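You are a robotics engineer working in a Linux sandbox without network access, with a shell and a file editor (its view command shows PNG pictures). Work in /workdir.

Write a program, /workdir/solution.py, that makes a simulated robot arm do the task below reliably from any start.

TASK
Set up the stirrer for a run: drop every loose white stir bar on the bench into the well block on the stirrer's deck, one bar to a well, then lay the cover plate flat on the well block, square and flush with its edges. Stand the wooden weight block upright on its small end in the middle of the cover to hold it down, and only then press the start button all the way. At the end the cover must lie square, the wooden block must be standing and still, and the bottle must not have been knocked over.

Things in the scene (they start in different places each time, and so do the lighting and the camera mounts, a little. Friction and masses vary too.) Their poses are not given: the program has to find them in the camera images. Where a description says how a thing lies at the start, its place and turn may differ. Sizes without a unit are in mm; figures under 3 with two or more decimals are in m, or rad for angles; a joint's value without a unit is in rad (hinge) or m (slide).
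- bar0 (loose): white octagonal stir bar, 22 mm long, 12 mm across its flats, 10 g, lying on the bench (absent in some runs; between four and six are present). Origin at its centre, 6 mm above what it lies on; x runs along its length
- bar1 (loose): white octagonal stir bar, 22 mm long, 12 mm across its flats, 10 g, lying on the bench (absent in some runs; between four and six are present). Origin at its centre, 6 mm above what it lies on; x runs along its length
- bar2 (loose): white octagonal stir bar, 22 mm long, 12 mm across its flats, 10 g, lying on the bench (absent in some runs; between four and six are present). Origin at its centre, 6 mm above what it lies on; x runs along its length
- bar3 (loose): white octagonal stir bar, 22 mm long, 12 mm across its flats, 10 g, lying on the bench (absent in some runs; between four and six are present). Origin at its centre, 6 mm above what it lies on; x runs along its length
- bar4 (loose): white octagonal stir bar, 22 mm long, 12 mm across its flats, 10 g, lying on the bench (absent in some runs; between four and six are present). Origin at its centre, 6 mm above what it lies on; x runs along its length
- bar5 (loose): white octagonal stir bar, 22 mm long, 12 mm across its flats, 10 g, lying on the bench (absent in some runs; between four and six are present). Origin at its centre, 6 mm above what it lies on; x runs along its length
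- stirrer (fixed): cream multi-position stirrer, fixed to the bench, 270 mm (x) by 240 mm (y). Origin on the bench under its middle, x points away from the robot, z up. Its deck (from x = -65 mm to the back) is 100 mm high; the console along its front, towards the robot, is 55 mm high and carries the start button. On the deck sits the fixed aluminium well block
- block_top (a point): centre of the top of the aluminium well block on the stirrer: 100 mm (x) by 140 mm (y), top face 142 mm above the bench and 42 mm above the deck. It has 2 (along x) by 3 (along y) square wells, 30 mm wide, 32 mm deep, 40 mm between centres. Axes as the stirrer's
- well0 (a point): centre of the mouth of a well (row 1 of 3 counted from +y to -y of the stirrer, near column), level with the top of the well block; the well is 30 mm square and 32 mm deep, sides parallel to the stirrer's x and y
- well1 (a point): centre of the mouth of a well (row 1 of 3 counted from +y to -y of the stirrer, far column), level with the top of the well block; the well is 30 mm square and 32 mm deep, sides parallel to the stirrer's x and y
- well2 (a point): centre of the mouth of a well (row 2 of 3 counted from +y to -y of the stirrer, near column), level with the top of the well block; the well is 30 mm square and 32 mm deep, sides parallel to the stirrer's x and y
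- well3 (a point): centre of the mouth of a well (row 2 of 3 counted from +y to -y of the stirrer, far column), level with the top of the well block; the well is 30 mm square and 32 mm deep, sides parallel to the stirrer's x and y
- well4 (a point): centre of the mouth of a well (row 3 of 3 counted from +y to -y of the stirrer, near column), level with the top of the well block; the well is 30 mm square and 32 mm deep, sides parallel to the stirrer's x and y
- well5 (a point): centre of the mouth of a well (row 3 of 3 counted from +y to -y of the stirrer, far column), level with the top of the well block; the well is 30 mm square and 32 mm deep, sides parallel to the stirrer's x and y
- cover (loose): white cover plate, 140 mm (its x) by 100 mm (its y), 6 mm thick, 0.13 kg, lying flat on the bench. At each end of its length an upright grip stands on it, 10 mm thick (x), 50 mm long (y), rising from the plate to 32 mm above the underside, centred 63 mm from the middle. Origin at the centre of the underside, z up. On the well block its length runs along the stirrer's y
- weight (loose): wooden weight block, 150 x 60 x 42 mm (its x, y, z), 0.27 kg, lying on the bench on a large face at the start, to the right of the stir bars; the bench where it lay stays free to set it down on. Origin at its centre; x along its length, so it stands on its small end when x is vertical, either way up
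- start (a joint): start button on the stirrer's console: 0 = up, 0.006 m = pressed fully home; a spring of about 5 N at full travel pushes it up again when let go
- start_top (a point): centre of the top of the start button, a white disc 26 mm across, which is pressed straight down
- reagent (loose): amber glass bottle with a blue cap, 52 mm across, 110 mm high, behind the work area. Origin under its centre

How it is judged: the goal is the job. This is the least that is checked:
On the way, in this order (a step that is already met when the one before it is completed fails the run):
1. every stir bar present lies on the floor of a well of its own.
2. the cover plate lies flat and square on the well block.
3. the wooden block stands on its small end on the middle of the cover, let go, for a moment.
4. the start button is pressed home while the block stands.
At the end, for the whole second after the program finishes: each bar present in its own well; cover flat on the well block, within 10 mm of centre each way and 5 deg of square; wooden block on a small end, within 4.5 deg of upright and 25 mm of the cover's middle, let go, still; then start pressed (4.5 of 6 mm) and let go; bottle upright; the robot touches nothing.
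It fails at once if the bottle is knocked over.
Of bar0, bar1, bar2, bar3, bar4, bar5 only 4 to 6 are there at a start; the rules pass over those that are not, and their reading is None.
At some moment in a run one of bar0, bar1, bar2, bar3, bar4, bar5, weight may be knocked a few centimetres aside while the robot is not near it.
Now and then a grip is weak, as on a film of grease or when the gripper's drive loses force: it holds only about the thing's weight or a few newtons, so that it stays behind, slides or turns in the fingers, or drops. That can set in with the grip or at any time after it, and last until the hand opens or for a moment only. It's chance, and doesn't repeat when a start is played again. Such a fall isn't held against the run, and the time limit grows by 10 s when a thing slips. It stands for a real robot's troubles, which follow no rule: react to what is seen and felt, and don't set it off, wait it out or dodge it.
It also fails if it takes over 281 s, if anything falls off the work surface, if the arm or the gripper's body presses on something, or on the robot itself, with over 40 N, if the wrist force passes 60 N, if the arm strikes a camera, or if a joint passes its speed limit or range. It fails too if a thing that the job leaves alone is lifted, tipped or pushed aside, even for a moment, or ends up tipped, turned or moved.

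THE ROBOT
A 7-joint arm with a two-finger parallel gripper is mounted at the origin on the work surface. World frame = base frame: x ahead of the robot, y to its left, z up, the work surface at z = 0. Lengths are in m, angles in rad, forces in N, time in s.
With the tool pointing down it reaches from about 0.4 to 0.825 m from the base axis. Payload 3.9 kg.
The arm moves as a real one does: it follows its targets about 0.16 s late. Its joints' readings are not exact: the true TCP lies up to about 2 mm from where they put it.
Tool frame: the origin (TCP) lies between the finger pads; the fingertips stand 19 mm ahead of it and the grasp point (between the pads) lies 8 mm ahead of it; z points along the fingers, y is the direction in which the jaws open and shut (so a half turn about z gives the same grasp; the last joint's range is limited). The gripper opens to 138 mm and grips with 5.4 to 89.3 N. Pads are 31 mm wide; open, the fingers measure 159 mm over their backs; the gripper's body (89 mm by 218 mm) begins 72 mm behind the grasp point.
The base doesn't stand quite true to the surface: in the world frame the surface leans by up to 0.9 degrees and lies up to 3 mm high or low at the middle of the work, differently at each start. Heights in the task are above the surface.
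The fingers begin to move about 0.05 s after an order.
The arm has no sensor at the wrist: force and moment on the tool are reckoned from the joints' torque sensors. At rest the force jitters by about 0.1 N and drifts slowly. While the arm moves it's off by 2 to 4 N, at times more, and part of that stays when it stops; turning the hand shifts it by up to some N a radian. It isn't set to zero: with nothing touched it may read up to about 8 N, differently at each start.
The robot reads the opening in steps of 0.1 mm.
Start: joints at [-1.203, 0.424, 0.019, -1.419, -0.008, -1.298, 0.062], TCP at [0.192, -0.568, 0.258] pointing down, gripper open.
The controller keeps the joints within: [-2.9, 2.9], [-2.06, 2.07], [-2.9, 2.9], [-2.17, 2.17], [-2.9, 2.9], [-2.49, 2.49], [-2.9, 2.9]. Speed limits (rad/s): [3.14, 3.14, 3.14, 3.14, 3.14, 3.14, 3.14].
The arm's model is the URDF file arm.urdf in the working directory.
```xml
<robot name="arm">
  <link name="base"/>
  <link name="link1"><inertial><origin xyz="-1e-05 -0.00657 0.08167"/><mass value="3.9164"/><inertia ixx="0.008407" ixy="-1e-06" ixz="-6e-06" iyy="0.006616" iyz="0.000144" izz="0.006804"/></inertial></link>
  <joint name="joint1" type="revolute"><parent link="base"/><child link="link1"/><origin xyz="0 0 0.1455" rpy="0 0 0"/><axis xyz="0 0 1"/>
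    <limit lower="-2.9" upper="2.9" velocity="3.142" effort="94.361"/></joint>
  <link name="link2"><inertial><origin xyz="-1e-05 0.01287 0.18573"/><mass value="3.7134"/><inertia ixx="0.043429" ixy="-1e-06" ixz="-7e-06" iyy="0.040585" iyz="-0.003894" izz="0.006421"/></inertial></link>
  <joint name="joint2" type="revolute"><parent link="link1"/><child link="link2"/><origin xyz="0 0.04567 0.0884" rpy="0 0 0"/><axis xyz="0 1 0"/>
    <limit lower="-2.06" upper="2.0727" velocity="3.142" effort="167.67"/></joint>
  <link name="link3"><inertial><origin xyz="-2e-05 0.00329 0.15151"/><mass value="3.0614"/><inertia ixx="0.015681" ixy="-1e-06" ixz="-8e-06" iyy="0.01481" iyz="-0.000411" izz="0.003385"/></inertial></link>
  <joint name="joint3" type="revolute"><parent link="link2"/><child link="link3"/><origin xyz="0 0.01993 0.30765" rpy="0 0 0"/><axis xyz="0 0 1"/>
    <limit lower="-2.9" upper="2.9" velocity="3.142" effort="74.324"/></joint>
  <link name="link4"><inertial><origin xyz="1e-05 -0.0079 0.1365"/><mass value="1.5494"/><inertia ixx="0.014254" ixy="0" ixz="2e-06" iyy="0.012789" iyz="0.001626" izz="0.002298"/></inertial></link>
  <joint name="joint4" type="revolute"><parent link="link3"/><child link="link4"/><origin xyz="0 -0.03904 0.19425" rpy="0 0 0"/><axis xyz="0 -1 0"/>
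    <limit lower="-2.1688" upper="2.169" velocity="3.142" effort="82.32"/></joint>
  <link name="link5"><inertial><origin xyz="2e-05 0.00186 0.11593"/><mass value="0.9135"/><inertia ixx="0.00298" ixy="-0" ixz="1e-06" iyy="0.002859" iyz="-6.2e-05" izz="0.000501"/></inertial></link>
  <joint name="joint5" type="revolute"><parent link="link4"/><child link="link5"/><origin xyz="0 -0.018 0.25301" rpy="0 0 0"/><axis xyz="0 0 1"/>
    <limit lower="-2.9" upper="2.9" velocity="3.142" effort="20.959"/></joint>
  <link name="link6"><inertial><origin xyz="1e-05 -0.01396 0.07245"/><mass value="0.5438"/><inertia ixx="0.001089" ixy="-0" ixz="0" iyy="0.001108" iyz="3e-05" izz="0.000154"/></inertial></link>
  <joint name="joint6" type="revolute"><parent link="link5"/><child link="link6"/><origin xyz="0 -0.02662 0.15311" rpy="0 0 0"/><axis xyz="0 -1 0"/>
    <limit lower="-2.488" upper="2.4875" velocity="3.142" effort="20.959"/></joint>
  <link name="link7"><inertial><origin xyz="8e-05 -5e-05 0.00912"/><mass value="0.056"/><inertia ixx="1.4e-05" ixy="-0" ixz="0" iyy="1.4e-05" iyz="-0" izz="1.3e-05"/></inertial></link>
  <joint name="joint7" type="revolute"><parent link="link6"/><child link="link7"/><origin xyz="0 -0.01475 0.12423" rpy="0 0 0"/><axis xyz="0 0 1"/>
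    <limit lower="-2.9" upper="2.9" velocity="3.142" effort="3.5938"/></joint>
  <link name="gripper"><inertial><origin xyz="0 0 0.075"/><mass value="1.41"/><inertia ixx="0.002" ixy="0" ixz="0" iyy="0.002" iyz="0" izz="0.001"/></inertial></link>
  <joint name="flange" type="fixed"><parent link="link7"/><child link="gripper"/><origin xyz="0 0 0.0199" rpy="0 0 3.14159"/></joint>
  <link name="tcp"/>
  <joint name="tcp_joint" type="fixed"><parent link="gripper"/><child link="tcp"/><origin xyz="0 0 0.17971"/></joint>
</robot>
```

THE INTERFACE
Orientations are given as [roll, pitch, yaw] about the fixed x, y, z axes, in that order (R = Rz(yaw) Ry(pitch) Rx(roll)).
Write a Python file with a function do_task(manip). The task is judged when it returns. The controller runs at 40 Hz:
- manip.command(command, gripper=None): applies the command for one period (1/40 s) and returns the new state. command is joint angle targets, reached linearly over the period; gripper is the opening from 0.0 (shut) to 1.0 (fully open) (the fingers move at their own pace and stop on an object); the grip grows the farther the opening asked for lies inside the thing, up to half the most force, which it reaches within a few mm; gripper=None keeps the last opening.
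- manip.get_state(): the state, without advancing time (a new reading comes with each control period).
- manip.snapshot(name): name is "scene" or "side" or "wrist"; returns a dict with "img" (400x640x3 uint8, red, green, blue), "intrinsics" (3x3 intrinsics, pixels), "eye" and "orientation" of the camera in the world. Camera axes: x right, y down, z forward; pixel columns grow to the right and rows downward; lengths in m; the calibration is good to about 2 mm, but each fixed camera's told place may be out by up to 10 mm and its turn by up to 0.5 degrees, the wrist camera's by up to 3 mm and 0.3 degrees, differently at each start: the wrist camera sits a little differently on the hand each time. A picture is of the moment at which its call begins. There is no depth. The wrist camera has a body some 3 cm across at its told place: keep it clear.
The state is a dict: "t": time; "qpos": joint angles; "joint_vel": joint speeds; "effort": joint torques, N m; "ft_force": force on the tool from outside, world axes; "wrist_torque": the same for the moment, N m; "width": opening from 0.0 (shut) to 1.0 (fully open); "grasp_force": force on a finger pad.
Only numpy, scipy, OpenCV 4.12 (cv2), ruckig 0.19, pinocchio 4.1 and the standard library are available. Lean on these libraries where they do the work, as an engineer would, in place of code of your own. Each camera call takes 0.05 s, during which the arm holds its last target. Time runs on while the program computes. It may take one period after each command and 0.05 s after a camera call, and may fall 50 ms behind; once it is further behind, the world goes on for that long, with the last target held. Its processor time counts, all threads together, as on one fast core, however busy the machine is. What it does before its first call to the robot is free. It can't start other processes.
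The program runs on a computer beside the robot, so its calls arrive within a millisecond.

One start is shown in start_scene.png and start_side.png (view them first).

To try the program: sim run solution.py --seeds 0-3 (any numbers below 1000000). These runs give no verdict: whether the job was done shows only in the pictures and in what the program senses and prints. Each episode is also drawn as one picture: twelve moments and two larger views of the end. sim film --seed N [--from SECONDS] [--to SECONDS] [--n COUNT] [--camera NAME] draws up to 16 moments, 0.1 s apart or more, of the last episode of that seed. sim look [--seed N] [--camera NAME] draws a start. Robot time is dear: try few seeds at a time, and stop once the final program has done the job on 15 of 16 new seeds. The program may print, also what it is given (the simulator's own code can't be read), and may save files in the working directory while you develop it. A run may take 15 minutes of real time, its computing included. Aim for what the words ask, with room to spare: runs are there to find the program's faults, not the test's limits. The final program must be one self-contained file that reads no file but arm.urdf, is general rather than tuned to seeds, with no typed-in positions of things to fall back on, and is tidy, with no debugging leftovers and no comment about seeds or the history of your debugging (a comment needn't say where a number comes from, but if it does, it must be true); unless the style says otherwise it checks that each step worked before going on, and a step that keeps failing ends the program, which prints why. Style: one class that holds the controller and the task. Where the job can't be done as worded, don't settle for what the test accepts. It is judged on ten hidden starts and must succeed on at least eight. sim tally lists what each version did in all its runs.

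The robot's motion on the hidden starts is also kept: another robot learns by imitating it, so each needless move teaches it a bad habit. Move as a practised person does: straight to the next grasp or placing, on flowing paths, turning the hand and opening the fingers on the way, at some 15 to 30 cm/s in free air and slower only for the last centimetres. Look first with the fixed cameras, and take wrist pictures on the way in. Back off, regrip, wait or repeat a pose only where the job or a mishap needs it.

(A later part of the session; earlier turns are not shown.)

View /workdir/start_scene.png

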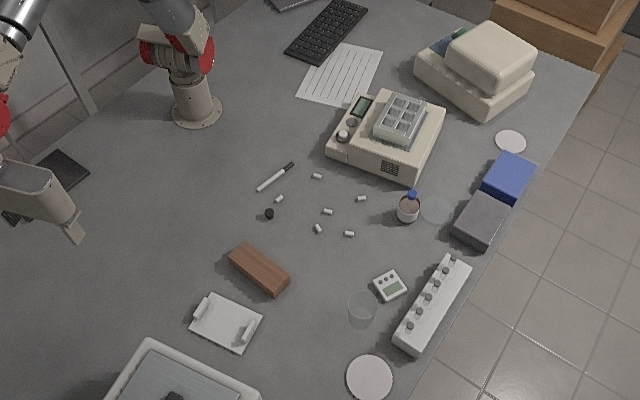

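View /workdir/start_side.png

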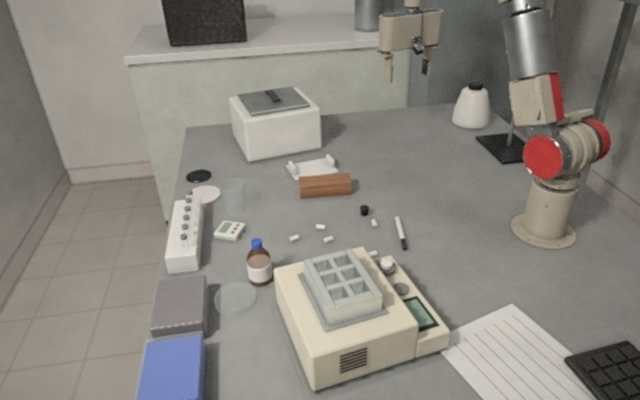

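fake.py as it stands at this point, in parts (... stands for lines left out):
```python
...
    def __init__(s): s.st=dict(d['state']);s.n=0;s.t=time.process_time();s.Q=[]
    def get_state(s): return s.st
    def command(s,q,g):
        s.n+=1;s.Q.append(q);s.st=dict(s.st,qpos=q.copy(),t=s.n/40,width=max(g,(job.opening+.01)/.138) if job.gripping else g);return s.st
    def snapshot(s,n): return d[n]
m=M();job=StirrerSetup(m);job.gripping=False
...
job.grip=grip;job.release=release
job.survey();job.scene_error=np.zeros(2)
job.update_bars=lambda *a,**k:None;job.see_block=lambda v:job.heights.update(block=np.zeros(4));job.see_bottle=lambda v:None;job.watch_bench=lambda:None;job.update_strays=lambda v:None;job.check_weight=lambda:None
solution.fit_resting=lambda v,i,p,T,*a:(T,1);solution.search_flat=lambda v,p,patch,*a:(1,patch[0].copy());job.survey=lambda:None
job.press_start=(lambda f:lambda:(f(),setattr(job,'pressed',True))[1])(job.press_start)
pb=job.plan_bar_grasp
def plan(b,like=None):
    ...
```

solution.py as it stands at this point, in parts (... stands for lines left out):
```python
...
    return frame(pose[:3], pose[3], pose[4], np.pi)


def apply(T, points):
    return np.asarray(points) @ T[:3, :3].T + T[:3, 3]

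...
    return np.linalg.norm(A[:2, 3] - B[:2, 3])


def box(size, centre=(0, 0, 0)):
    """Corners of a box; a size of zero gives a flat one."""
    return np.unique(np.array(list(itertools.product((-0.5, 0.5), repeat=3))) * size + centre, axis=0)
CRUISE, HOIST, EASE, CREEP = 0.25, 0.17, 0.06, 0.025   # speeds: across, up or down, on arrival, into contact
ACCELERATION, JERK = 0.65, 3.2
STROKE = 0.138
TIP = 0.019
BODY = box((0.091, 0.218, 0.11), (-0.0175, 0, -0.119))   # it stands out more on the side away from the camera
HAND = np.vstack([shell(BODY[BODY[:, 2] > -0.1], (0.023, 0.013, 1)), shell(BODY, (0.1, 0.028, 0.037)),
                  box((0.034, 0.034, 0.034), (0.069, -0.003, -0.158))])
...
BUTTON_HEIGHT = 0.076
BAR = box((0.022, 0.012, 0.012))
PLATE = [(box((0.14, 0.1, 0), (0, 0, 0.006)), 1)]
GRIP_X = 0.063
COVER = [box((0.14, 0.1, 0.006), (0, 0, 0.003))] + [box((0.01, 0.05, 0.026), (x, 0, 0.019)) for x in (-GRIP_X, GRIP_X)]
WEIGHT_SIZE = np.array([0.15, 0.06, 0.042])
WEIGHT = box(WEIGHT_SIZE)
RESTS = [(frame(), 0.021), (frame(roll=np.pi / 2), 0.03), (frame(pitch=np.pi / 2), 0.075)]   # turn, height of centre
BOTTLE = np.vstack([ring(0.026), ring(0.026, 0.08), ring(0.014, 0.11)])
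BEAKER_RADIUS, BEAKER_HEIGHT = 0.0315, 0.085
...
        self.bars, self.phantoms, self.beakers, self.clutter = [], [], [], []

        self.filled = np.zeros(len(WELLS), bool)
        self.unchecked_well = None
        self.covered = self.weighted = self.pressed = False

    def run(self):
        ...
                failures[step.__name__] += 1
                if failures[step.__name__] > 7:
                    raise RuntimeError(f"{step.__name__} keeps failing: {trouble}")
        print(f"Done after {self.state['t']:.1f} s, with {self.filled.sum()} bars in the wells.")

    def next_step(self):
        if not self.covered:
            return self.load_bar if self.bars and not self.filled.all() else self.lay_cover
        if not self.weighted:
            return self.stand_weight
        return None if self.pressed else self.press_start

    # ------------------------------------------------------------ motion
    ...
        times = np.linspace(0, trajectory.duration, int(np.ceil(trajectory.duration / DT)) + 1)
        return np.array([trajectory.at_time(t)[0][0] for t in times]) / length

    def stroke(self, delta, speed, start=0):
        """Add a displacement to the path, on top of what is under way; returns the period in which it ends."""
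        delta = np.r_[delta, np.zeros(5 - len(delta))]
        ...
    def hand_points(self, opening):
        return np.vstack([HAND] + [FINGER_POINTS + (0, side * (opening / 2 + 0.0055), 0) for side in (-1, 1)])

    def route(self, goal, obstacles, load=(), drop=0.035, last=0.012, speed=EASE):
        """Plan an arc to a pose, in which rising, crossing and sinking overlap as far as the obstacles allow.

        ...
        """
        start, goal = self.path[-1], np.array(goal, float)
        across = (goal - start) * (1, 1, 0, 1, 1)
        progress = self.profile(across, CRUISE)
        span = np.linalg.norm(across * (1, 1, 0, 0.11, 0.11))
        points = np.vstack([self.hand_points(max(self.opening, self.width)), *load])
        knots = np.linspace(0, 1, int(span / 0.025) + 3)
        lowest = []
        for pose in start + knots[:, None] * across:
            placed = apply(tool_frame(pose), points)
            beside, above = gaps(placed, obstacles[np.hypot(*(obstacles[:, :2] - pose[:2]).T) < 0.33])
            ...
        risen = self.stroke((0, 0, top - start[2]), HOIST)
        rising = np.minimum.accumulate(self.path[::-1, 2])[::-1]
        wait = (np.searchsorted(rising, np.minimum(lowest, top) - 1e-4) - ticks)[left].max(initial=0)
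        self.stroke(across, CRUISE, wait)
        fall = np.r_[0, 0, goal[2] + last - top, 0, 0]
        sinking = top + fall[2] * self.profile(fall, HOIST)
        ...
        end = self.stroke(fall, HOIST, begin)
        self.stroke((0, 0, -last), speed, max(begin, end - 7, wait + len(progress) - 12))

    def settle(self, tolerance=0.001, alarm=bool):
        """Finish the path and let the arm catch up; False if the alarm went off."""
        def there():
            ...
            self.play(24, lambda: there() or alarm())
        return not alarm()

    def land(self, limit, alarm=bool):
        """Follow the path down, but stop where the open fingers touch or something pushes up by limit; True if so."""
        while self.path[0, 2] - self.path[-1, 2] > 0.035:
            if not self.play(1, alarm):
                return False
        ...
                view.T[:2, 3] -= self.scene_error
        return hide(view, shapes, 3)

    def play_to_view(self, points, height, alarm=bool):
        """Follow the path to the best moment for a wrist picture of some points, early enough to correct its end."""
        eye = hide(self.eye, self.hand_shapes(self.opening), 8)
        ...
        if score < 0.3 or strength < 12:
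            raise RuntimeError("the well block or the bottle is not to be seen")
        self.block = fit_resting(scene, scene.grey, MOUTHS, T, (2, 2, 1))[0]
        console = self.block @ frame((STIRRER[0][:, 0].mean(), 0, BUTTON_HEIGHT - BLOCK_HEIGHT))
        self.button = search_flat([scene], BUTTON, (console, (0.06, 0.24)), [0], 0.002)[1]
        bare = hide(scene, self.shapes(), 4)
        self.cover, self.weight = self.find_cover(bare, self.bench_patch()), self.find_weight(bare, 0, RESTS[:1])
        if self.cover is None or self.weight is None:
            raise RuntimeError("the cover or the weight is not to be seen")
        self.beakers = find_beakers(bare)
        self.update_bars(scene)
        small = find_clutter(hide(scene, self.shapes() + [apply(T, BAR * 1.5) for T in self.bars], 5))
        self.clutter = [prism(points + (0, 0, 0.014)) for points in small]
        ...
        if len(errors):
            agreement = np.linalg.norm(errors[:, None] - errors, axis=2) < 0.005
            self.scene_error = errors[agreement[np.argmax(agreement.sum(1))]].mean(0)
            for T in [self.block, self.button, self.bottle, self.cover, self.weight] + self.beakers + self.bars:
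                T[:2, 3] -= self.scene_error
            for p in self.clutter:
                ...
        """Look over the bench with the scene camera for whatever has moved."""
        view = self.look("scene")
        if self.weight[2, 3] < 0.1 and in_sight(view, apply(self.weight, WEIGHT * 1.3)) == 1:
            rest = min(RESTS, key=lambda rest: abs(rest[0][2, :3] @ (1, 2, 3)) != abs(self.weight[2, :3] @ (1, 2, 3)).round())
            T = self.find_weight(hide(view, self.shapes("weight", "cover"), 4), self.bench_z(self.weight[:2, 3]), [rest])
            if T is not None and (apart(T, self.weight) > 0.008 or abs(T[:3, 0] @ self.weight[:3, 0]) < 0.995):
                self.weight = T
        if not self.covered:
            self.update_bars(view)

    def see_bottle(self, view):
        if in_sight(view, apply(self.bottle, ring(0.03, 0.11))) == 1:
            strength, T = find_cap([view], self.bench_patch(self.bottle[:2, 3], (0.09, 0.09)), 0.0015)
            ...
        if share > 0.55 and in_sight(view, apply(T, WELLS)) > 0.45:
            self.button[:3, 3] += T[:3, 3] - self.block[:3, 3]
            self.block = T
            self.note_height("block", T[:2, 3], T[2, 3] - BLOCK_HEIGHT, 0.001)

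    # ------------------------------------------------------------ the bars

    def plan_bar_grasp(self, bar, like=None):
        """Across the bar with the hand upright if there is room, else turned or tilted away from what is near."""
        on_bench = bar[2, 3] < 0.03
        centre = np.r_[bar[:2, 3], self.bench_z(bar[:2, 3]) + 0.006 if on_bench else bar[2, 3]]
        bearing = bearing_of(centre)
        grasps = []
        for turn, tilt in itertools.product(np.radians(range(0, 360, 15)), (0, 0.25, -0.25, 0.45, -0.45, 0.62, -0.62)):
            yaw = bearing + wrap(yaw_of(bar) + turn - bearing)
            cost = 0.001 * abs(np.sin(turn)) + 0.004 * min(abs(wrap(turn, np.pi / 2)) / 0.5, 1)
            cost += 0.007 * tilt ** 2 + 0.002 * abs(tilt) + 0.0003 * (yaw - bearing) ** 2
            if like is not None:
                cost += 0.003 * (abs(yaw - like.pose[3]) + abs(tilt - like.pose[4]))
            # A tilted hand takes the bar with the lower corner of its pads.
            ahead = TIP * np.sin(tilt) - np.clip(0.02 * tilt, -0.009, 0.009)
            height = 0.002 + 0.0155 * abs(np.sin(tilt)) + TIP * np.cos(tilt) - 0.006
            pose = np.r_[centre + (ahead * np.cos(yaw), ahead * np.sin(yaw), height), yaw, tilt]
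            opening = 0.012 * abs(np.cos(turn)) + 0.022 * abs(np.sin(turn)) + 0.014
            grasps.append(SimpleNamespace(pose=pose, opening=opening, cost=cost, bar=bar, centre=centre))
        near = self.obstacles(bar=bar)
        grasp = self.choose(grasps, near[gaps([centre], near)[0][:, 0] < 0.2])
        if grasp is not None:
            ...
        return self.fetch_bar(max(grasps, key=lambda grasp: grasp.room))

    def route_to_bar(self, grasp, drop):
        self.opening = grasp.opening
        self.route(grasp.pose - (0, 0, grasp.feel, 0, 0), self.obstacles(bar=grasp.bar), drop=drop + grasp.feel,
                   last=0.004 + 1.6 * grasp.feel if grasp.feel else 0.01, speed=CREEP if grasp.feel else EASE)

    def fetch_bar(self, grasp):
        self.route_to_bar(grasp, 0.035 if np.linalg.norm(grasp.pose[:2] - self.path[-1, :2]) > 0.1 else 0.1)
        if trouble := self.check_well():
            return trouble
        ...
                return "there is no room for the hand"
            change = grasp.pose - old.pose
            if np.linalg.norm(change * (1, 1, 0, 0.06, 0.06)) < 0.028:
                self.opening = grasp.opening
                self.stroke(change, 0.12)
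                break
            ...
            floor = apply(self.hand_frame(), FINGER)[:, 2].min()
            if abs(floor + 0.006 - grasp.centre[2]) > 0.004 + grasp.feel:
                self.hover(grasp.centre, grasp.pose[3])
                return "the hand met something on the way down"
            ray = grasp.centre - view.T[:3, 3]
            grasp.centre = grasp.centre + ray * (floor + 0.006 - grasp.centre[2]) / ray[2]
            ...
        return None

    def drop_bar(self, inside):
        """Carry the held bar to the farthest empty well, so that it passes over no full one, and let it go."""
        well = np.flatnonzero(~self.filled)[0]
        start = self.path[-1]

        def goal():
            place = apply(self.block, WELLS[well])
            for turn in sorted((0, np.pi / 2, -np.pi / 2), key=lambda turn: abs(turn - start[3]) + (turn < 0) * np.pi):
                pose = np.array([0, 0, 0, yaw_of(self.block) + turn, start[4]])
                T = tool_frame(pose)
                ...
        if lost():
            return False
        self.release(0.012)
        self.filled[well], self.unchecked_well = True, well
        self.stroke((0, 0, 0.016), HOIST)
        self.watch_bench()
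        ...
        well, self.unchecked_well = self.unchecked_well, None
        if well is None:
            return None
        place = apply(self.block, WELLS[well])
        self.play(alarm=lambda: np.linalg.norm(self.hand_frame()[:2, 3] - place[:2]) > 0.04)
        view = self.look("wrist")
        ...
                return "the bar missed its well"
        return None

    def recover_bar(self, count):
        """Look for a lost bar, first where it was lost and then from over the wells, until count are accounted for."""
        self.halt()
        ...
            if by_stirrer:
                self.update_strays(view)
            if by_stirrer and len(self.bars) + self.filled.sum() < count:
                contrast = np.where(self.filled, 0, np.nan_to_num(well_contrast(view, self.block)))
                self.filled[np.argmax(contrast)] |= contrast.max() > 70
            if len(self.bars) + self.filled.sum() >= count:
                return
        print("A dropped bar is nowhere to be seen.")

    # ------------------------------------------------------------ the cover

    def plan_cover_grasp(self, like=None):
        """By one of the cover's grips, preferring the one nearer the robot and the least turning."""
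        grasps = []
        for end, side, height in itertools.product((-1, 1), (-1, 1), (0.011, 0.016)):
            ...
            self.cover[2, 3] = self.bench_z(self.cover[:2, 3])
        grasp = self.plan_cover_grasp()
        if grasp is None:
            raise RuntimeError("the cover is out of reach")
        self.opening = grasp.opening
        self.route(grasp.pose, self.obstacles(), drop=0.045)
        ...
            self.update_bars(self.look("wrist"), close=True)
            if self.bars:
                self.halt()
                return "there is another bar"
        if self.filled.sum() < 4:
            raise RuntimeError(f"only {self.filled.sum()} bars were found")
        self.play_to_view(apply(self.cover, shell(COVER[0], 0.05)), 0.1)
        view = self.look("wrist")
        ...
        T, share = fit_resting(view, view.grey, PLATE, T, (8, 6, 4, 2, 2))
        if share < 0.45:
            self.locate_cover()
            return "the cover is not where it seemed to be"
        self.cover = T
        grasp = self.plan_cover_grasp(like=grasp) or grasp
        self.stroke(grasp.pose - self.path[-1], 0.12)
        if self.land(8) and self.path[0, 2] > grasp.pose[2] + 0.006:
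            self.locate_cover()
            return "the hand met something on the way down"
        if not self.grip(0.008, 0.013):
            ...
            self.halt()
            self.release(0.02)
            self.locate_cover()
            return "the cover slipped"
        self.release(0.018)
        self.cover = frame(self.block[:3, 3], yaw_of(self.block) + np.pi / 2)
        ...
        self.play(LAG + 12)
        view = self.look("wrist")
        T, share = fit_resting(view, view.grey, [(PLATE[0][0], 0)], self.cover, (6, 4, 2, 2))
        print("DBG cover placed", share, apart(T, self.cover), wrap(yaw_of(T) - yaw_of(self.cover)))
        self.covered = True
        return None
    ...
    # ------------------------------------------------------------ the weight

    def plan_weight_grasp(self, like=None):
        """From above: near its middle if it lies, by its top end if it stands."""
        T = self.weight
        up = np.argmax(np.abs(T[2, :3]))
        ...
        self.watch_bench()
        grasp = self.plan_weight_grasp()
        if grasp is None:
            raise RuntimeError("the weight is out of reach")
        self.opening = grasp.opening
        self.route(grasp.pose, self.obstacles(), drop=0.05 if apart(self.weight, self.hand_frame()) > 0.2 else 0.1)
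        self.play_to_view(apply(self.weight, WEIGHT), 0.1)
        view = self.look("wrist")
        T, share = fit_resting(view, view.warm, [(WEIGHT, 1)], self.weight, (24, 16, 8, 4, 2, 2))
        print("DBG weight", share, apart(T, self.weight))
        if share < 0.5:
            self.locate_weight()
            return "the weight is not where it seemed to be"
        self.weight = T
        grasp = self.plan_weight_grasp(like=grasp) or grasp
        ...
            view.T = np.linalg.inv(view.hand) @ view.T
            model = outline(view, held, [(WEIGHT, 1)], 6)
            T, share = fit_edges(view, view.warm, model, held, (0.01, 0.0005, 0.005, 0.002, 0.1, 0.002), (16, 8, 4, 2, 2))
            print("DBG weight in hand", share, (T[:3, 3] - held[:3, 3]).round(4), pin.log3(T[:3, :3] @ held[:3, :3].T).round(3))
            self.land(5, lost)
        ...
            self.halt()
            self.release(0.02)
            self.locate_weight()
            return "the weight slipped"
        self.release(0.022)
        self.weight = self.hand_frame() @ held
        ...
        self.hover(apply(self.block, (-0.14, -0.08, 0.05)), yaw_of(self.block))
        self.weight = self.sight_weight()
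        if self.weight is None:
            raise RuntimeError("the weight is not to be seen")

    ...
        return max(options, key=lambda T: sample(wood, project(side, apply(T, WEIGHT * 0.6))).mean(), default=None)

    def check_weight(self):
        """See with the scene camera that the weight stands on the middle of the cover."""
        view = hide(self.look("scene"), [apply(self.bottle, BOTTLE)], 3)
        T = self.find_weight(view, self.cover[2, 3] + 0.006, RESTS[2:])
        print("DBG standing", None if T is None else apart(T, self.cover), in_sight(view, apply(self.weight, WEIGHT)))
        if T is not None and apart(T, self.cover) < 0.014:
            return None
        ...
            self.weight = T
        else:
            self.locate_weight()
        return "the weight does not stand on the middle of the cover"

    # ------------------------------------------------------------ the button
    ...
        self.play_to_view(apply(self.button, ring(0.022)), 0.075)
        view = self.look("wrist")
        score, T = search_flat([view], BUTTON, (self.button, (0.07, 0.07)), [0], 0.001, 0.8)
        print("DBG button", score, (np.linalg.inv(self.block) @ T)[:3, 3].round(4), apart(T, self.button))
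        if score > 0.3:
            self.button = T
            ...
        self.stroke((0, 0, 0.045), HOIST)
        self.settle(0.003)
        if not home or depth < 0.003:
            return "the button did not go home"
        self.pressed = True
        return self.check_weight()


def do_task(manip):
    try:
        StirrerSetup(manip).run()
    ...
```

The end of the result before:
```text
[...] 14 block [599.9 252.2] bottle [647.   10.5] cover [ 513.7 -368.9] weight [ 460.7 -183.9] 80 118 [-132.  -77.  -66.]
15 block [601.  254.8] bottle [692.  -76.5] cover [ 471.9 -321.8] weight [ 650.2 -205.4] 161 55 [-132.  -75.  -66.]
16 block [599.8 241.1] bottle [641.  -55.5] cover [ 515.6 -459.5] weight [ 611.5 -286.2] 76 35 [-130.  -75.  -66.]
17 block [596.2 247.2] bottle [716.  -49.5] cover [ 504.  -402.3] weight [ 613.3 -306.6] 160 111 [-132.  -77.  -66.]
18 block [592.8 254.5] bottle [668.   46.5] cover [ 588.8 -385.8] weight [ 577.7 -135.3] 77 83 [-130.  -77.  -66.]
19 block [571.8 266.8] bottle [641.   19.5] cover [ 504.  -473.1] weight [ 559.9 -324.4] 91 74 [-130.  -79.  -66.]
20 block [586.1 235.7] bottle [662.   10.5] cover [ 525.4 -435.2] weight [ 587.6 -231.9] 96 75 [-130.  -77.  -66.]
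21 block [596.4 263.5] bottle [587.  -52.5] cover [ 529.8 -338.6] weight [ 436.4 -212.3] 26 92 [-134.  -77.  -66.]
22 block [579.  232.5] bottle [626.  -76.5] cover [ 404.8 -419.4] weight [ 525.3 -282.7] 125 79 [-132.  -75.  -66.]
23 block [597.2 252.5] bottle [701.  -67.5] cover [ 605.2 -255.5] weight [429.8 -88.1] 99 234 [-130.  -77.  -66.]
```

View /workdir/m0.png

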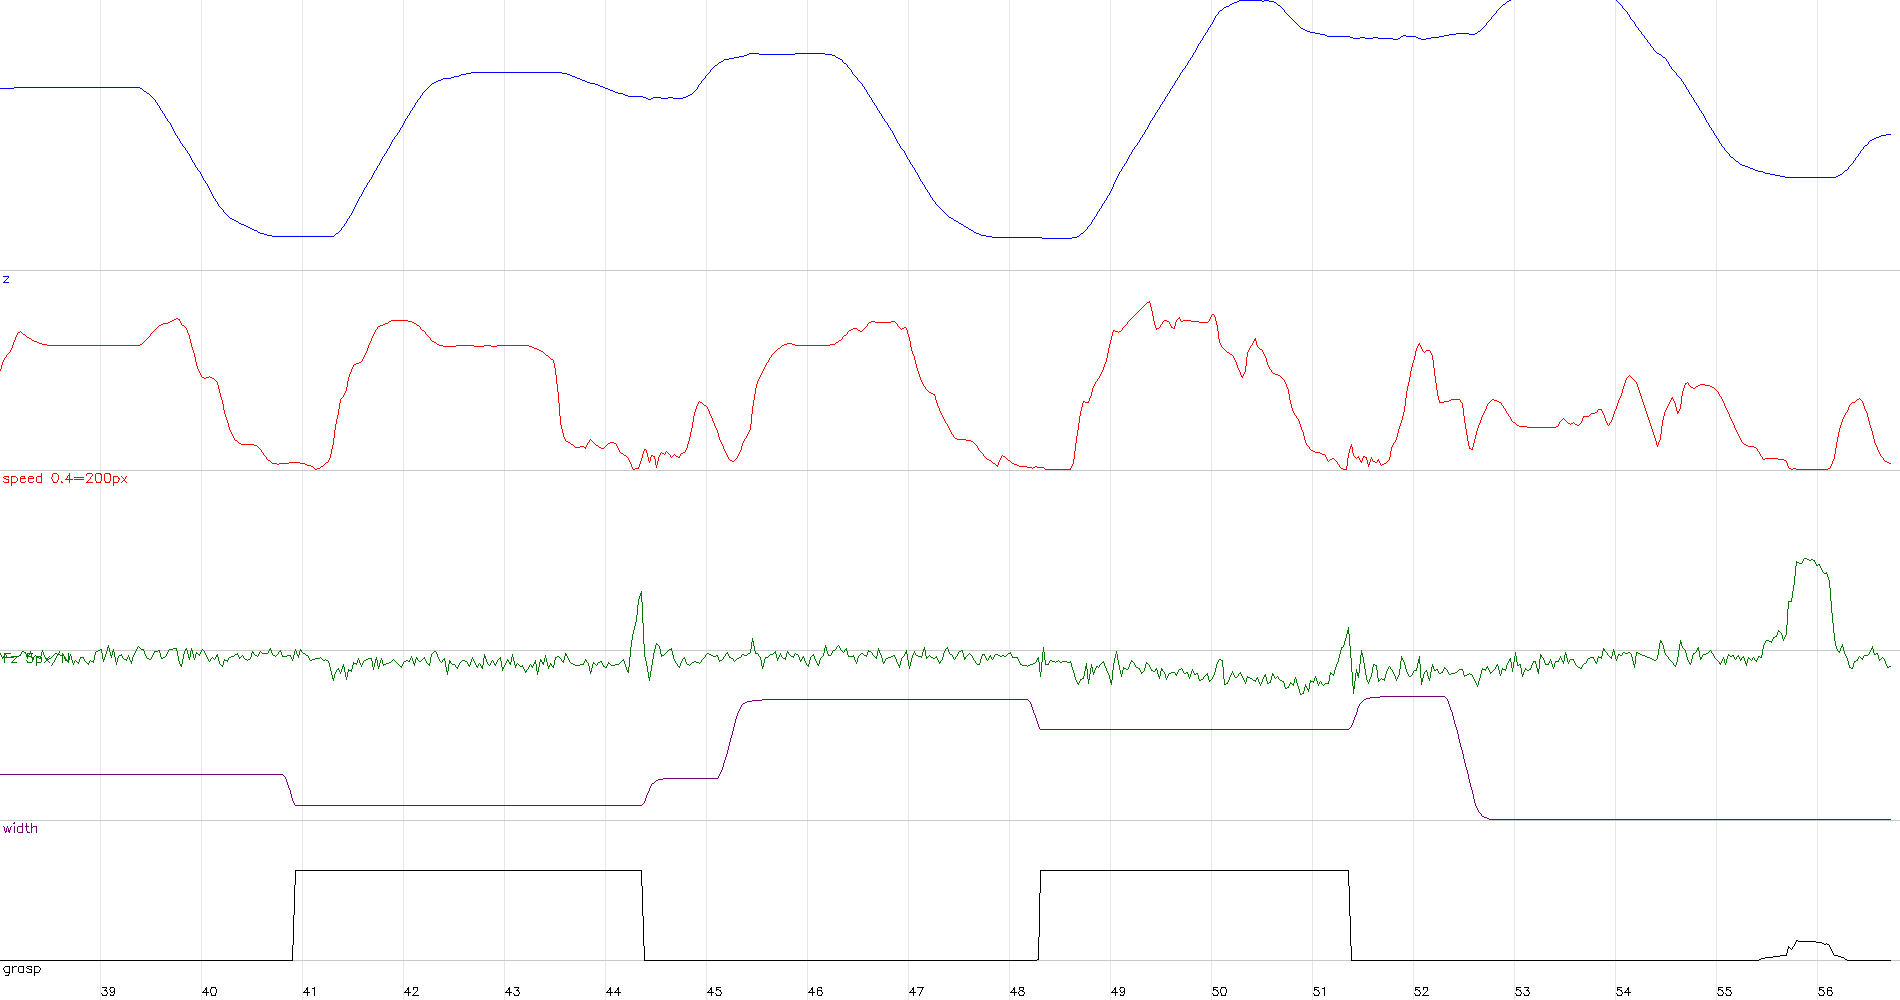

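```bash
cd /workdir && cp tail.py tail_old.py && cp head.py head_old.py && cat > ed1.py <<'E'
import re
s=open('tail.py').read()
def rep(a,b,n=1):
    global s
    assert s.count(a)>=1,a
    assert n!=1 or s.count(a)==1,a
    s=s.replace(a,b)
def between(a,b,new):
    global s
    i=s.index(a);j=s.index(b,i);s=s[:i]+new+s[j:]

rep("""        self.unchecked_well = None
        self.covered""","""        self.sightings = [[] for _ in WELLS]   # scores of each well in the pictures since it was filled
        self.unchecked_well = None
        self.spare = None                 # where the weight lay
        self.covered""")
rep("""        print(f"Done after {self.state['t']:.1f} s, with {self.filled.sum()} bars in the wells.")""",
    """        print(f"Done after {self.state['t']:.1f} s.")""")
rep("""        if not self.covered:
            return self.load_bar if self.bars and not self.filled.all() else self.lay_cover
""","""        if not self.covered:
            if self.weight[2, 3] > BLOCK_HEIGHT:
                return self.clear_cover
            return self.load_bar if self.bars and self.free_well() is not None else self.lay_cover
""")
between('    def stroke(self','    def halt','''    def stroke(self, delta, speed, start=0, bow=0.0):
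        """Add a displacement to the path, on top of what is under way; returns the period in which it ends."""
        delta = np.r_[delta, np.zeros(5 - len(delta))]
        progress = self.profile(delta, speed)
        end = start + len(progress)
        self.path = np.vstack([self.path, np.tile(self.path[-1], (max(0, end - len(self.path)), 1))])
        self.path[start:end] += curve(progress, delta, bow)
        self.path[end:] += delta
        return end - 1

''')
rep('''    def route(self, goal, obstacles, load=(), drop=0.035, last=0.012, speed=EASE):''',
'''    def detour(self, start, goal, load):
        """How far a carry bows towards the robot, so that the load would not hit the bottle if it fell."""
        a, b = (apply(tool_frame(pose), np.vstack(load).mean(0))[:2] for pose in (start, goal))
        length = np.linalg.norm(b - a)
        if length < 0.2:
            return np.zeros(5)
        along = (b - a) / length
        inward = np.array([-along[1], along[0]]) * np.sign(along[1])
        share = np.clip((self.bottle[:2, 3] - a) @ along / length, 0.1, 0.9)
        lack = 0.13 - (a - self.bottle[:2, 3]) @ inward
        return np.r_[inward * np.clip(lack / (4 * share * (1 - share)), 0, 0.22 * length), 0, 0, 0]

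    def route(self, goal, obstacles, load=(), drop=0.07, last=0.012, speed=EASE):''')
rep('''        progress = self.profile(across, CRUISE)
        span = np.linalg.norm(across * (1, 1, 0, 0.11, 0.11))
''','''        span = np.linalg.norm(across * (1, 1, 0, 0.11, 0.11))
        bow = self.detour(start, goal, load) if load else np.zeros(5)
        pace = CRUISE / np.hypot(1, 2.5 * np.linalg.norm(bow) / max(span, 0.2))
        progress = self.profile(across, pace)
''')
rep("start + knots[:, None] * across:","start + curve(knots, across, bow):")
rep("self.stroke(across, CRUISE, wait)","self.stroke(across, pace, wait, bow)")
rep("def settle(self, tolerance=0.001,","def settle(self, tolerance=0.0013,")
rep('''    def land(self, limit, alarm=bool):''','''    def land(self, limit, alarm=bool, zone=0.035):''')
rep("self.path[-1, 2] > 0.035:","self.path[-1, 2] > zone:")
between('    def play_to_view','    def hover','''    def play_to_view(self, points, height, alarm=bool, within=np.inf):
        """Follow the path to the best moment for a wrist picture of some points, early enough to correct its end."""
        eye = hide(self.eye, self.hand_shapes(self.opening), 8)
        to_go, gone = self.path - self.path[-1], self.path - self.path[0]
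        early = (to_go[:, 2] >= height) | (np.hypot(*to_go[:, :2].T) > 0.06)
        last = max(np.flatnonzero(early & (np.hypot(*gone[:, :2].T) < within)), default=0)
        moments = np.arange(last, -1, -3)
        scores = [in_sight(eye, apply(np.linalg.inv(tool_frame(self.path[k])), points)) - 0.004 * (last - k)
                  for k in moments]
        return self.play(moments[np.argmax(scores)] + LAG - 2, alarm)

''')
rep("        self.beakers = find_beakers(bare)\n","        self.spare = self.weight.copy()\n        self.beakers = find_beakers(bare)\n")
rep("self.cover, self.weight] + self.beakers","self.cover, self.weight, self.spare] + self.beakers")
between("            rest = min(RESTS","            if T is not None and (apart(T, self.weight)",
'''            T = self.find_weight(hide(view, self.shapes("weight", "cover"), 4), self.bench_z(self.weight[:2, 3]),
                                 [RESTS[up_axis(self.weight)]])
''')
rep("self.find_weight(bare, 0, RESTS[:1])","self.find_weight(bare, 0, RESTS[2:])")
rep('''            self.note_height("block", T[:2, 3], T[2, 3] - BLOCK_HEIGHT, 0.001)
''','''            self.note_height("block", T[:2, 3], T[2, 3] - BLOCK_HEIGHT, 0.001)

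    def see_wells(self, view):
        scores = well_scores(view, self.block)
        for k in np.flatnonzero(self.filled & np.isfinite(scores)):
            self.sightings[k].append(scores[k])
        return scores

    def free_well(self):
        """The farthest well not yet used, so that a bar passes over no full one, or else one that looks empty."""
        if not self.filled.all():
            return np.flatnonzero(~self.filled)[0]
        fullness = [np.mean(scores or FULL_WELL) for scores in self.sightings]
        return np.argmin(fullness) if min(fullness) <= FULL_WELL else None
''')
rep('''            opening = 0.012 * abs(np.cos(turn)) + 0.022 * abs(np.sin(turn)) + 0.014
            grasps.append(SimpleNamespace(pose=pose, opening=opening, cost=cost, bar=bar, centre=centre))
''','''            size = 0.012 * abs(np.cos(turn)) + 0.022 * abs(np.sin(turn))
            grasps += [SimpleNamespace(pose=pose, opening=size + gap, cost=cost + extra, bar=bar, centre=centre)
                       for gap, extra in ((0.019, 0), (0.013, 0.002))]
''')
rep('''        self.opening = grasp.opening
        self.route(grasp.pose - (0, 0, grasp.feel''','''        self.opening = grasp.opening if grasp.pose[4] >= 0 else 0.06   # tilted back, the fingers would hide the bar
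        self.route(grasp.pose - (0, 0, grasp.feel''')
rep("self.route_to_bar(grasp, 0.035 if","self.route_to_bar(grasp, 0.065 if")
rep('''        """Carry the held bar to the farthest empty well, so that it passes over no full one, and let it go."""
        well = np.flatnonzero(~self.filled)[0]
''','''        """Carry the bar, held at the given place in the tool frame, to a free well and let it go."""
        well = self.free_well()
''')
rep("self.filled[well], self.unchecked_well = True, well","self.filled[well], self.sightings[well], self.unchecked_well = True, [], well")
between("        place = apply(self.block, WELLS[well])\n        self.play(alarm","    def recover_bar",'''        self.play_to_view(apply(self.block, WELLS[well] + shell(box((0.024, 0.024, 0)), 0.008)), 0.1, within=0.05)
        view = self.look("wrist")
        self.update_bars(view, close=True)
        self.tick()
        if not self.see_wells(view)[well] > FULL_WELL:
            self.update_strays(view)
            if any(T[2, 3] > 0.03 for T in self.bars):
                self.halt()
                return "the bar missed its well"
        return None

''')
rep('''                contrast = np.where(self.filled, 0, np.nan_to_num(well_contrast(view, self.block)))
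                self.filled[np.argmax(contrast)] |= contrast.max() > 70
''','''                scores = np.where(self.filled, 0, np.nan_to_num(self.see_wells(view)))
                self.filled[np.argmax(scores)] |= scores.max() > FULL_WELL
''')
i=s.index("    # ------------------------------------------------------------ the cover")
j=s.index("def do_task")
s=s[:i]+open('new_rest.txt').read()+s[j:]
open('tail.py','w').write(s)

s=open('head.py').read()
rep('''def box(size''','''def up_axis(T):
    return np.argmax(np.abs(T[2, :3]))


def curve(progress, delta, bow):
    """Points of a displacement that bows out by the given vector halfway."""
    return progress[:, None] * (delta + 4 * (1 - progress[:, None]) * bow)


def box(size''')
rep('''RESTS = [(frame(), 0.021), (frame(roll=np.pi / 2), 0.03), (frame(pitch=np.pi / 2), 0.075)]   # turn, height of centre''',
'''RESTS = [(frame(pitch=np.pi / 2), 0.075), (frame(roll=np.pi / 2), 0.03), (frame(), 0.021)]   # x, y or z upright''')
rep('''def apply(T''','''def pose_of(T):
    _, tilt, yaw = pin.rpy.matrixToRpy(T[:3, :3] * (1, -1, -1))
    return np.r_[T[:3, 3], yaw, tilt]


def apply(T''')
open('head.py','w').write(s)
E
cat > new_rest.txt <<'E'
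    # ------------------------------------------------------------ the cover and the weight

    def close_on(self, grasp):
        """Steer the approach to a corrected grasp and grip there; returns what went wrong, if anything."""
        self.opening = grasp.opening
        self.stroke(grasp.pose - self.path[-1], 0.12)
        if self.land(8) and self.path[0, 2] > grasp.pose[2] + 0.006:
            return "the hand met something on the way down"
        if not self.grip(grasp.thickness - 0.003, grasp.thickness + 0.003):
            self.release(0.02)
            return "the fingers did not close on it squarely"
        return None

    def lost(self):
        return abs(self.width - self.held_width) > 0.003

    def lift(self):
        """Start the planned carry; if the grip gives way in the first centimetres, put the thing back and let go."""
        start = self.path[0].copy()
        weak = 0
        while self.path[0, 2] < min(start[2] + 0.06, self.path[:, 2].max()):
            self.tick()
            weak = weak + 1 if self.state["grasp_force"] < WEAK_GRIP else 0
            if weak > 2 or self.lost():
                self.halt()
                if not self.lost():
                    self.stroke((start - self.path[-1]) * (1, 1, 0, 1, 1), 0.12)
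                    self.stroke((0, 0, start[2] - self.path[-1, 2]), EASE, len(self.path) // 2)
                    self.land(4, self.lost, 0.1)
                self.release(0.025)
                return False
        return True

    def see_held(self, image, parts, guesses, sigma, reaches):
        """A wrist picture in the tool frame, and the frame of the held thing in it, if one of the guesses leads to it."""
        view = self.look("wrist")
        view.T = np.linalg.inv(view.hand) @ view.T
        fits = []
        for guess in guesses:
            fits.append(fit_edges(view, getattr(view, image), outline(view, guess, parts, 6), guess, sigma, reaches))
            if fits[-1][1] > 0.65:
                break
        T, share = max(fits, key=lambda fit: fit[1])
        print("DBG held", len(fits), round(share, 2), (T[:3, 3] - guesses[0][:3, 3]).round(4), pin.log3(T[:3, :3] @ guesses[0][:3, :3].T).round(3))
        return view, T if share > 0.5 else None

    def stand_back(self):
        """Get the arm out of the scene camera's way."""
        self.hover(apply(self.block, (-0.16, -0.02, 0.02)), yaw_of(self.block))

    def plan_cover_grasp(self, like=None):
        """By one of the cover's grips, preferring the one nearer the robot and the least turning."""
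        grasps = []
        for end, side, height, opening in itertools.product((-1, 1), (-1, 1), (0.011, 0.016), (0.042, 0.028)):
            place = apply(self.cover, (end * GRIP_X, 0, height + TIP))
            bearing = bearing_of(place)
            yaw = bearing + wrap(yaw_of(self.cover) + side * np.pi / 2 - bearing)
            cost = 0.04 * np.hypot(*place[:2]) + 0.001 * abs(yaw - bearing) + 0.4 * height - 0.2 * opening
            if like is not None:
                cost += 0.1 * np.linalg.norm(np.r_[place, yaw, 0] - like.pose)
            grasps.append(SimpleNamespace(pose=np.r_[place, yaw, 0], opening=opening, thickness=0.01, cost=cost))
        return self.choose(grasps, self.obstacles("cover"))

    def lay_cover(self):
        on_bench = self.cover[2, 3] < 0.02
        if on_bench:
            self.cover[2, 3] = self.bench_z(self.cover[:2, 3])
        grasp = self.plan_cover_grasp()
        if grasp is None:
            raise RuntimeError("the cover is out of reach")
        self.opening = grasp.opening
        near = np.linalg.norm(grasp.pose[:2] - self.path[-1, :2]) < 0.1
        self.route(grasp.pose, self.obstacles(), drop=0.1 if near else 0.07)
        if trouble := self.check_well():
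            return trouble
        if on_bench and not near and self.free_well() is not None:
            self.play_to_view(apply(self.weight, WEIGHT * (1.3, 2.2, 0)), 0.14)
            self.update_bars(self.look("wrist"), close=True)
            if self.bars:
                self.halt()
                return "there is another bar"
        if self.filled.sum() < 4:
            raise RuntimeError(f"only {self.filled.sum()} bars were found")
        self.play_to_view(apply(self.cover, shell(COVER[0], 0.05)), 0.099)
        view, T = self.look("wrist"), self.cover
        if on_bench:
            T = search_flat([view], PLATE, (T, (0.24, 0.24)), range(-6, 7, 3), 0.0025, 1.0)[1]
        T, share = fit_resting(view, view.grey, PLATE if on_bench else PLATE_ON_METAL, T, (12, 8, 6, 4, 2, 2))
        print("DBG cover", round(share, 2), apart(T, self.cover))
        if share < 0.45:
            self.locate_cover()
            return "the cover is not where it seemed to be"
        self.cover = T
        if trouble := self.close_on(self.plan_cover_grasp(like=grasp) or grasp):
            return trouble
        held = np.linalg.inv(self.hand_frame()) @ self.cover
        return self.carry_cover(frame((held[0, 3], GRIP_X * np.sign(held[1, 3]), held[2, 3]), np.pi / 2, 0, np.pi))

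    def carry_cover(self, held):
        def goal():
            poses = [pose_of(self.block @ frame((0, 0, -0.004), side * np.pi / 2) @ np.linalg.inv(held)) for side in (-1, 1)]
            return min(poses, key=lambda pose: abs(pose[3] - yaw_of(self.block)))

        self.route(goal(), self.obstacles("cover"), [apply(held, shell(part, 0.025)) for part in COVER], 0.03, speed=CREEP)
        if not self.lift():
            return "the grip on the cover was weak"
        if self.play_to_view(apply(self.block, WELLS), 1, self.lost):
            guesses = [frame((0, 0, slide)) @ held for slide in (0, 0.008, 0.016)]
            T = self.see_held("grey", PLATE_ON_METAL, guesses, (0.003, 0.0003, 0.003, 0.01, 0.05, 0.002), (6, 4, 2, 2))[1]
            if T is not None and (np.linalg.norm(T[:3, 3] - held[:3, 3]) > 0.004 or abs(T[0, 2]) > 0.09):
                held = T
                self.stroke(goal() - self.path[-1], 0.12)
            self.land(4, self.lost)
        if self.lost():
            self.halt()
            self.release(0.02)
            self.locate_cover()
            return "the cover slipped"
        self.release(0.018)
        self.cover = frame(self.block[:3, 3], yaw_of(self.block) + np.pi / 2)
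        self.stroke((0, 0, 0.04), HOIST)
        self.play(LAG + 8)
        view = self.look("wrist")
        self.tick()
        T, share = fit_resting(view, view.grey, PLATE_ON_METAL, self.cover, (6, 4, 2, 2))
        print("DBG cover placed", round(share, 2), apart(T, self.cover), wrap(yaw_of(T) - yaw_of(self.cover)))
        if share < 0.45:
            self.locate_cover()
            T = self.cover
        self.cover, self.covered = T, self.flush(T, 0.0045)
        return None if self.covered else "the cover does not lie flush"

    def flush(self, cover, tolerance):
        """Whether no edge of the cover is shifted, nor its corners turned, by more than the tolerance."""
        local = np.linalg.inv(self.block) @ cover
        return max(*np.abs(local[:3, 3]), 0.1 * abs(wrap(yaw_of(local) - np.pi / 2, np.pi))) < tolerance

    def locate_cover(self):
        """Find a cover that has gone astray: on the well block, or else on the bench."""
        self.hover(apply(self.block, (-0.03, 0, 0.02)), yaw_of(self.block))
        view = self.look("wrist")
        if fit_resting(view, view.grey, MOUTHS, self.block, (2, 2))[1] < 0.7:
            T = search_flat([view], PLATE, (self.block, (0.3, 0.34)), range(60, 121, 4), 0.0025, 1.0)[1]
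            T, share = fit_resting(view, view.grey, PLATE_ON_METAL, T, (8, 6, 4, 2, 2))
            print("DBG locate on block", share)
            if share > 0.45:
                self.cover = T
                return
        self.cover = self.find_cover(hide(self.look("scene"), self.shapes("cover"), 3), self.bench_patch())
        if self.cover is None:
            raise RuntimeError("the cover lies nowhere flat and in sight")

    def plan_weight_grasp(self, like=None):
        """From above: near its middle if it lies, by its top end if it stands."""
        T, up = self.weight, up_axis(self.weight)
        top = apply(T, WEIGHT)[:, 2].max()
        bearing = bearing_of(T[:2, 3])
        grasps = []
        for axis in (1, 2) if up == 0 else (0,):
            yaw = bearing + wrap(bearing_of(T[:2, axis]) - bearing, np.pi)
            thickness = WEIGHT_SIZE[3 - up - axis]
            places = (0,) if up == 0 else (-0.006, 0.002, -0.02, -0.035)
            for along, depth, gap in itertools.product(places, (0.032, 0.02), (0.03, 0.02, 0.012)):
                pose = np.r_[T[:2, 3] + along * np.array([np.cos(yaw), np.sin(yaw)]), top - depth + TIP, yaw, 0]
                cost = 0.12 * abs(along + 0.006) + 0.3 * (0.032 - depth) + 0.2 * (0.03 - gap)
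                cost += 0.001 * abs(yaw - bearing) if like is None else 0.01 * abs(yaw - like.pose[3])
                grasps.append(SimpleNamespace(pose=pose, opening=thickness + gap, thickness=thickness, cost=cost))
        return self.choose(grasps, self.obstacles("weight"), 0.008)

    def take_weight(self):
        """Grip the weight; returns its frame in the hand, and what went wrong."""
        self.watch_bench()
        height = RESTS[up_axis(self.weight)][1]
        if self.weight[2, 3] < height + 0.02:
            self.weight[2, 3] = self.bench_z(self.weight[:2, 3]) + height
        grasp = self.plan_weight_grasp()
        if grasp is None:
            raise RuntimeError("the weight is out of reach")
        self.opening = grasp.opening
        self.route(grasp.pose, self.obstacles(), drop=0.07 if apart(self.weight, self.hand_frame()) > 0.2 else 0.1)
        self.play_to_view(apply(self.weight, WEIGHT), 0.099)
        view = self.look("wrist")
        T, share = fit_resting(view, view.warm, [(WEIGHT, 1)], self.weight, (24, 16, 8, 4, 2, 2))
        print("DBG weight", round(share, 2), apart(T, self.weight))
        if share < 0.5:
            self.locate_weight()
            return None, "the weight is not where it seemed to be"
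        self.weight = T
        grasp = self.plan_weight_grasp(like=grasp) or grasp
        trouble = self.close_on(grasp)
        centre = apply(np.linalg.inv(self.hand_frame()), T[:3, 3]) * (1, 0, 1)
        return frame(centre, 0, -np.pi / 2 * (up_axis(T) == 0), np.pi / 2 * (grasp.thickness < 0.05)), trouble

    def stand_weight(self):
        """Turn the weight upright on the way, with the hand swinging in from the open side, and set it on the cover."""
        held, trouble = self.take_weight()
        if trouble:
            return trouble
        lying = up_axis(held) != 0
        turn = -np.pi / 2 if lying else np.pi / 2 * np.clip(np.round((self.path[-1, 3] - yaw_of(self.block)) / (np.pi / 2)), -1, 1)

        def goal():
            pose = np.array([0, 0, 0, yaw_of(self.block) + turn, np.pi / 2 - np.arctan2(held[2, 0], held[0, 0])])
            pose[:3] = apply(self.cover, (0, 0, 0.006 + 0.075 - 0.004)) - apply(tool_frame(pose), held[:3, 3])
            return pose

        def plan(slide):
            load = shell(box(WEIGHT_SIZE + (slide, 0, 0), (slide / 2, 0, 0)), 0.03)
            self.route(goal(), self.obstacles("weight"), [apply(held, load)], 0.025 + slide, 0.012 + slide, CREEP)

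        slide = 0.0
        plan(slide)
        if not self.lift():
            return "the grip on the weight was weak"
        for distance in (0.17, 0.05) if lying else ():
            self.play(alarm=lambda: self.lost() or np.linalg.norm(self.path[0, :2] - self.path[-1, :2]) < distance)
            if self.lost():
                break
            guesses = [frame(pitch=-sag) @ held for sag in (0, 0.25, 0.5, 0.75)]
            view, T = self.see_held("warm", [(WEIGHT, 1)], guesses, (0.003, 0.0005, 0.005, 0.002, 0.1, 0.002), (16, 8, 4, 2, 2))
            moved = T is not None and (abs(T[2, 3] - held[2, 3]) > 0.009 or T[:3, 0] @ held[:3, 0] < np.cos(0.04))
            held = T if moved else held
            beyond = project(view, apply(held, box((0, 0.03, 0), (0.082, 0, -RESTS[up_axis(self.weight)][1]))))
            slid = not slide and sample(wood_mask(view), beyond).all()
            print("DBG moved", moved, "slid", slid, beyond.round())
            if moved or slid:
                slide = max(slide, 0.06 * slid)   # how far it slid is out of sight, so the landing is felt for
                self.halt()
                plan(slide)
        return self.set_weight_down(held, 0.035 + slide)

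    def set_weight_down(self, held, zone):
        self.land(5, self.lost, zone)
        if self.lost():
            self.halt()
            self.release(0.02)
            self.locate_weight()
            return "the weight slipped"
        self.release(0.022)
        self.weight = self.hand_frame() @ held
        self.weighted, self.pressed = self.covered, False
        self.stroke(-(0.05 + 0.06 * np.sin(self.path[-1, 4])) * self.hand_frame()[:3, 2], HOIST)
        self.play(len(self.path) - 14)
        return None

    def clear_cover(self):
        """Take the weight back to where it lay, so that the cover can be laid again."""
        held, trouble = self.take_weight()
        if trouble:
            return trouble
        pose = np.r_[0, 0, 0, wrap(yaw_of(self.spare), np.pi), 0]
        height = self.bench_z(self.spare[:2, 3]) + RESTS[up_axis(self.weight)][1] - 0.005
        pose[:3] = np.r_[self.spare[:2, 3], height] - apply(tool_frame(pose), held[:3, 3])
        self.route(pose, self.obstacles("weight"), [apply(held, shell(WEIGHT, 0.03))], 0.04, 0.015, CREEP)
        return self.set_weight_down(held, 0.035) if self.lift() else "the grip on the weight was weak"

    def locate_weight(self):
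        """Find a weight that has gone astray, at the level on which the two fixed cameras agree best."""
        self.stand_back()
        scene, side = hide(self.look("scene"), [apply(self.bottle, BOTTLE)], 3), self.look("side")
        wood = cv2.blur(np.float32(wood_mask(side)), (15, 15))
        floors = self.block[2, 3] + np.array([0.006, 0.032, -0.042, -BLOCK_HEIGHT])
        options = [T for T in (self.find_weight(scene, floor) for floor in floors) if T is not None]
        if not options:
            raise RuntimeError("the weight is not to be seen")
        self.weight = max(options, key=lambda T: sample(wood, project(side, apply(T, WEIGHT * 0.6))).mean())
        if self.covered:
            self.check_cover(self.look("wrist"))

    def check_cover(self, view):
        """See that the weight has not shifted the cover."""
        view = hide(view, [apply(self.weight, WEIGHT * 1.1)], 4)
        T = search_flat([view], PLATE, (self.cover, (0.24, 0.24)), range(-12, 13, 3), 0.0025, 1.0)[1]
        fits = [fit_resting(view, view.grey, PLATE_ON_METAL, guess, (6, 4, 2, 2)) for guess in (self.cover, T)]
        print("DBG check cover", [(round(f[1], 2), round(apart(f[0], self.block), 4)) for f in fits])
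        if fits[1][1] > max(0.55, fits[0][1] + 0.1):
            self.cover, self.covered = fits[1][0], self.flush(fits[1][0], 0.006)

    def check_weight(self):
        """See with the scene camera that the weight stands on the middle of the cover."""
        view = hide(self.look("scene"), [apply(self.bottle, BOTTLE)], 3)
        self.tick()
        T = self.find_weight(view, self.cover[2, 3] + 0.006, RESTS[:1])
        print("DBG standing", None if T is None else apart(T, self.cover), in_sight(view, apply(self.weight, WEIGHT)))
        if T is not None and apart(T, self.cover) < 0.014:
            return None
        self.weighted = False
        self.locate_weight()
        return "the weight does not stand on the middle of the cover"

    # ------------------------------------------------------------ the button

    def find_button(self, view, step):
        """Score and frame of the white disc on the console."""
        console = self.block @ frame((STIRRER[0][:, 0].mean(), 0, BUTTON_HEIGHT - BLOCK_HEIGHT))
        return search_flat([view], BUTTON, (console, (0.06, 0.24)), [0], step)

    def press_start(self):
        def goal():
            return np.r_[self.button[:3, 3] + (0, 0, TIP - 0.013), yaw_of(self.block), 0]

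        self.opening = 0.0
        self.route(goal(), self.obstacles(), last=0.019, speed=0.02)
        self.play_to_view(apply(self.button, ring(0.022)), 0.09)
        score, T = self.find_button(self.look("wrist"), 0.001)
        print("DBG button", round(score, 2), (np.linalg.inv(self.block) @ T)[:3, 3].round(4), apart(T, self.button))
        if score > 0.4:
            self.button = T
            self.stroke(goal() - self.path[-1], 0.15)
        self.play(6)
        if trouble := self.check_weight():
            return trouble
        self.play(alarm=lambda: self.path[0, 2] - self.path[-1, 2] < 0.022)
        rest = np.mean(self.history, axis=0)[0]
        touched = []

        def home():
            if self.state["grasp_force"] > 0.3:
                touched.append(self.history[-1][1])
            return np.mean(self.history[-2:], axis=0)[0] - rest > 9

        self.pressed = not self.settle(alarm=home)
        self.path = self.path[:1].copy()
        self.path[0, 2] = self.history[-1][1] - 0.0003
        self.play(3)
        travel = max(touched, default=0) - self.history[-1][1]
        print("DBG press", self.pressed, travel)
        self.pressed &= travel > 0.0048
        self.stroke((0, 0, 0.045), HOIST)
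        self.settle(0.003)
        return self.check_weight() if self.pressed else "the button did not go home"


E
python ed1.py && python - <<'E'
s=open('tail.py').read()
a='''        console = self.block @ frame((STIRRER[0][:, 0].mean(), 0, BUTTON_HEIGHT - BLOCK_HEIGHT))
        self.button = search_flat([scene], BUTTON, (console, (0.06, 0.24)), [0], 0.002)[1]
'''
assert a in s
s=s.replace(a,"        self.button = self.find_button(scene, 0.002)[1]\n")
open('tail.py','w').write(s)
s=open('head.py').read()
s=s.replace("GRIP_X = 0.063\n","PLATE_ON_METAL = [(PLATE[0][0], 0)]\nGRIP_X = 0.063\n").replace("TIP = 0.019\n","WEAK_GRIP = 30                              # pad force below which a grip is failing\nTIP = 0.019\n")
open('head.py','w').write(s)
s=open('fake.py').read()
s=s.replace("s.st=dict(s.st,qpos","s.st=dict(s.st,grasp_force=45*job.gripping,qpos").replace("job.survey=lambda:None\n","job.survey=lambda:None;job.see_held=lambda i,p,g,*a:(job.eye,None);job.find_button=lambda *a:(0,job.button);job.see_wells=lambda v:np.full(6,20)\n")
open('fake.py','w').write(s)
E
cat head.py tail.py > solution.py; export OPENBLAS_NUM_THREADS=1; for s in 0 6 8 12 13 21; do python fake.py $s; done
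```

```text
Done after 57.9 s.
    [0.9 0.7 0.  1.2 1.3 1.7 2.6] [1.2  0.83 0.03 2.08 1.57 1.91 1.8 ]
Done after 59.3 s.
    [0.8 0.7 0.  1.3 1.  1.8 2.4] [1.2  0.85 0.03 2.14 1.47 1.87 1.75]
   grasp room 9 turn -60 tilt 0.00 yaw -79
Done after 51.2 s.
    [0.8 0.7 0.  1.3 1.1 1.8 2.1] [1.2  0.92 0.03 2.11 1.4  1.96 1.55]
Done after 45.1 s.
    [0.9 0.7 0.  1.2 1.2 1.7 1.1] [1.19 0.81 0.03 2.13 1.53 1.94 1.2 ]
Done after 51.8 s.
    [1.  0.7 0.  1.3 1.1 1.7 2.1] [1.2  0.84 0.03 2.11 1.53 1.83 1.59]
Done after 46.6 s.
    [1.  0.7 0.  1.2 1.2 1.7 2.6] [1.2  0.83 0.03 2.13 1.52 1.92 1.33]
```

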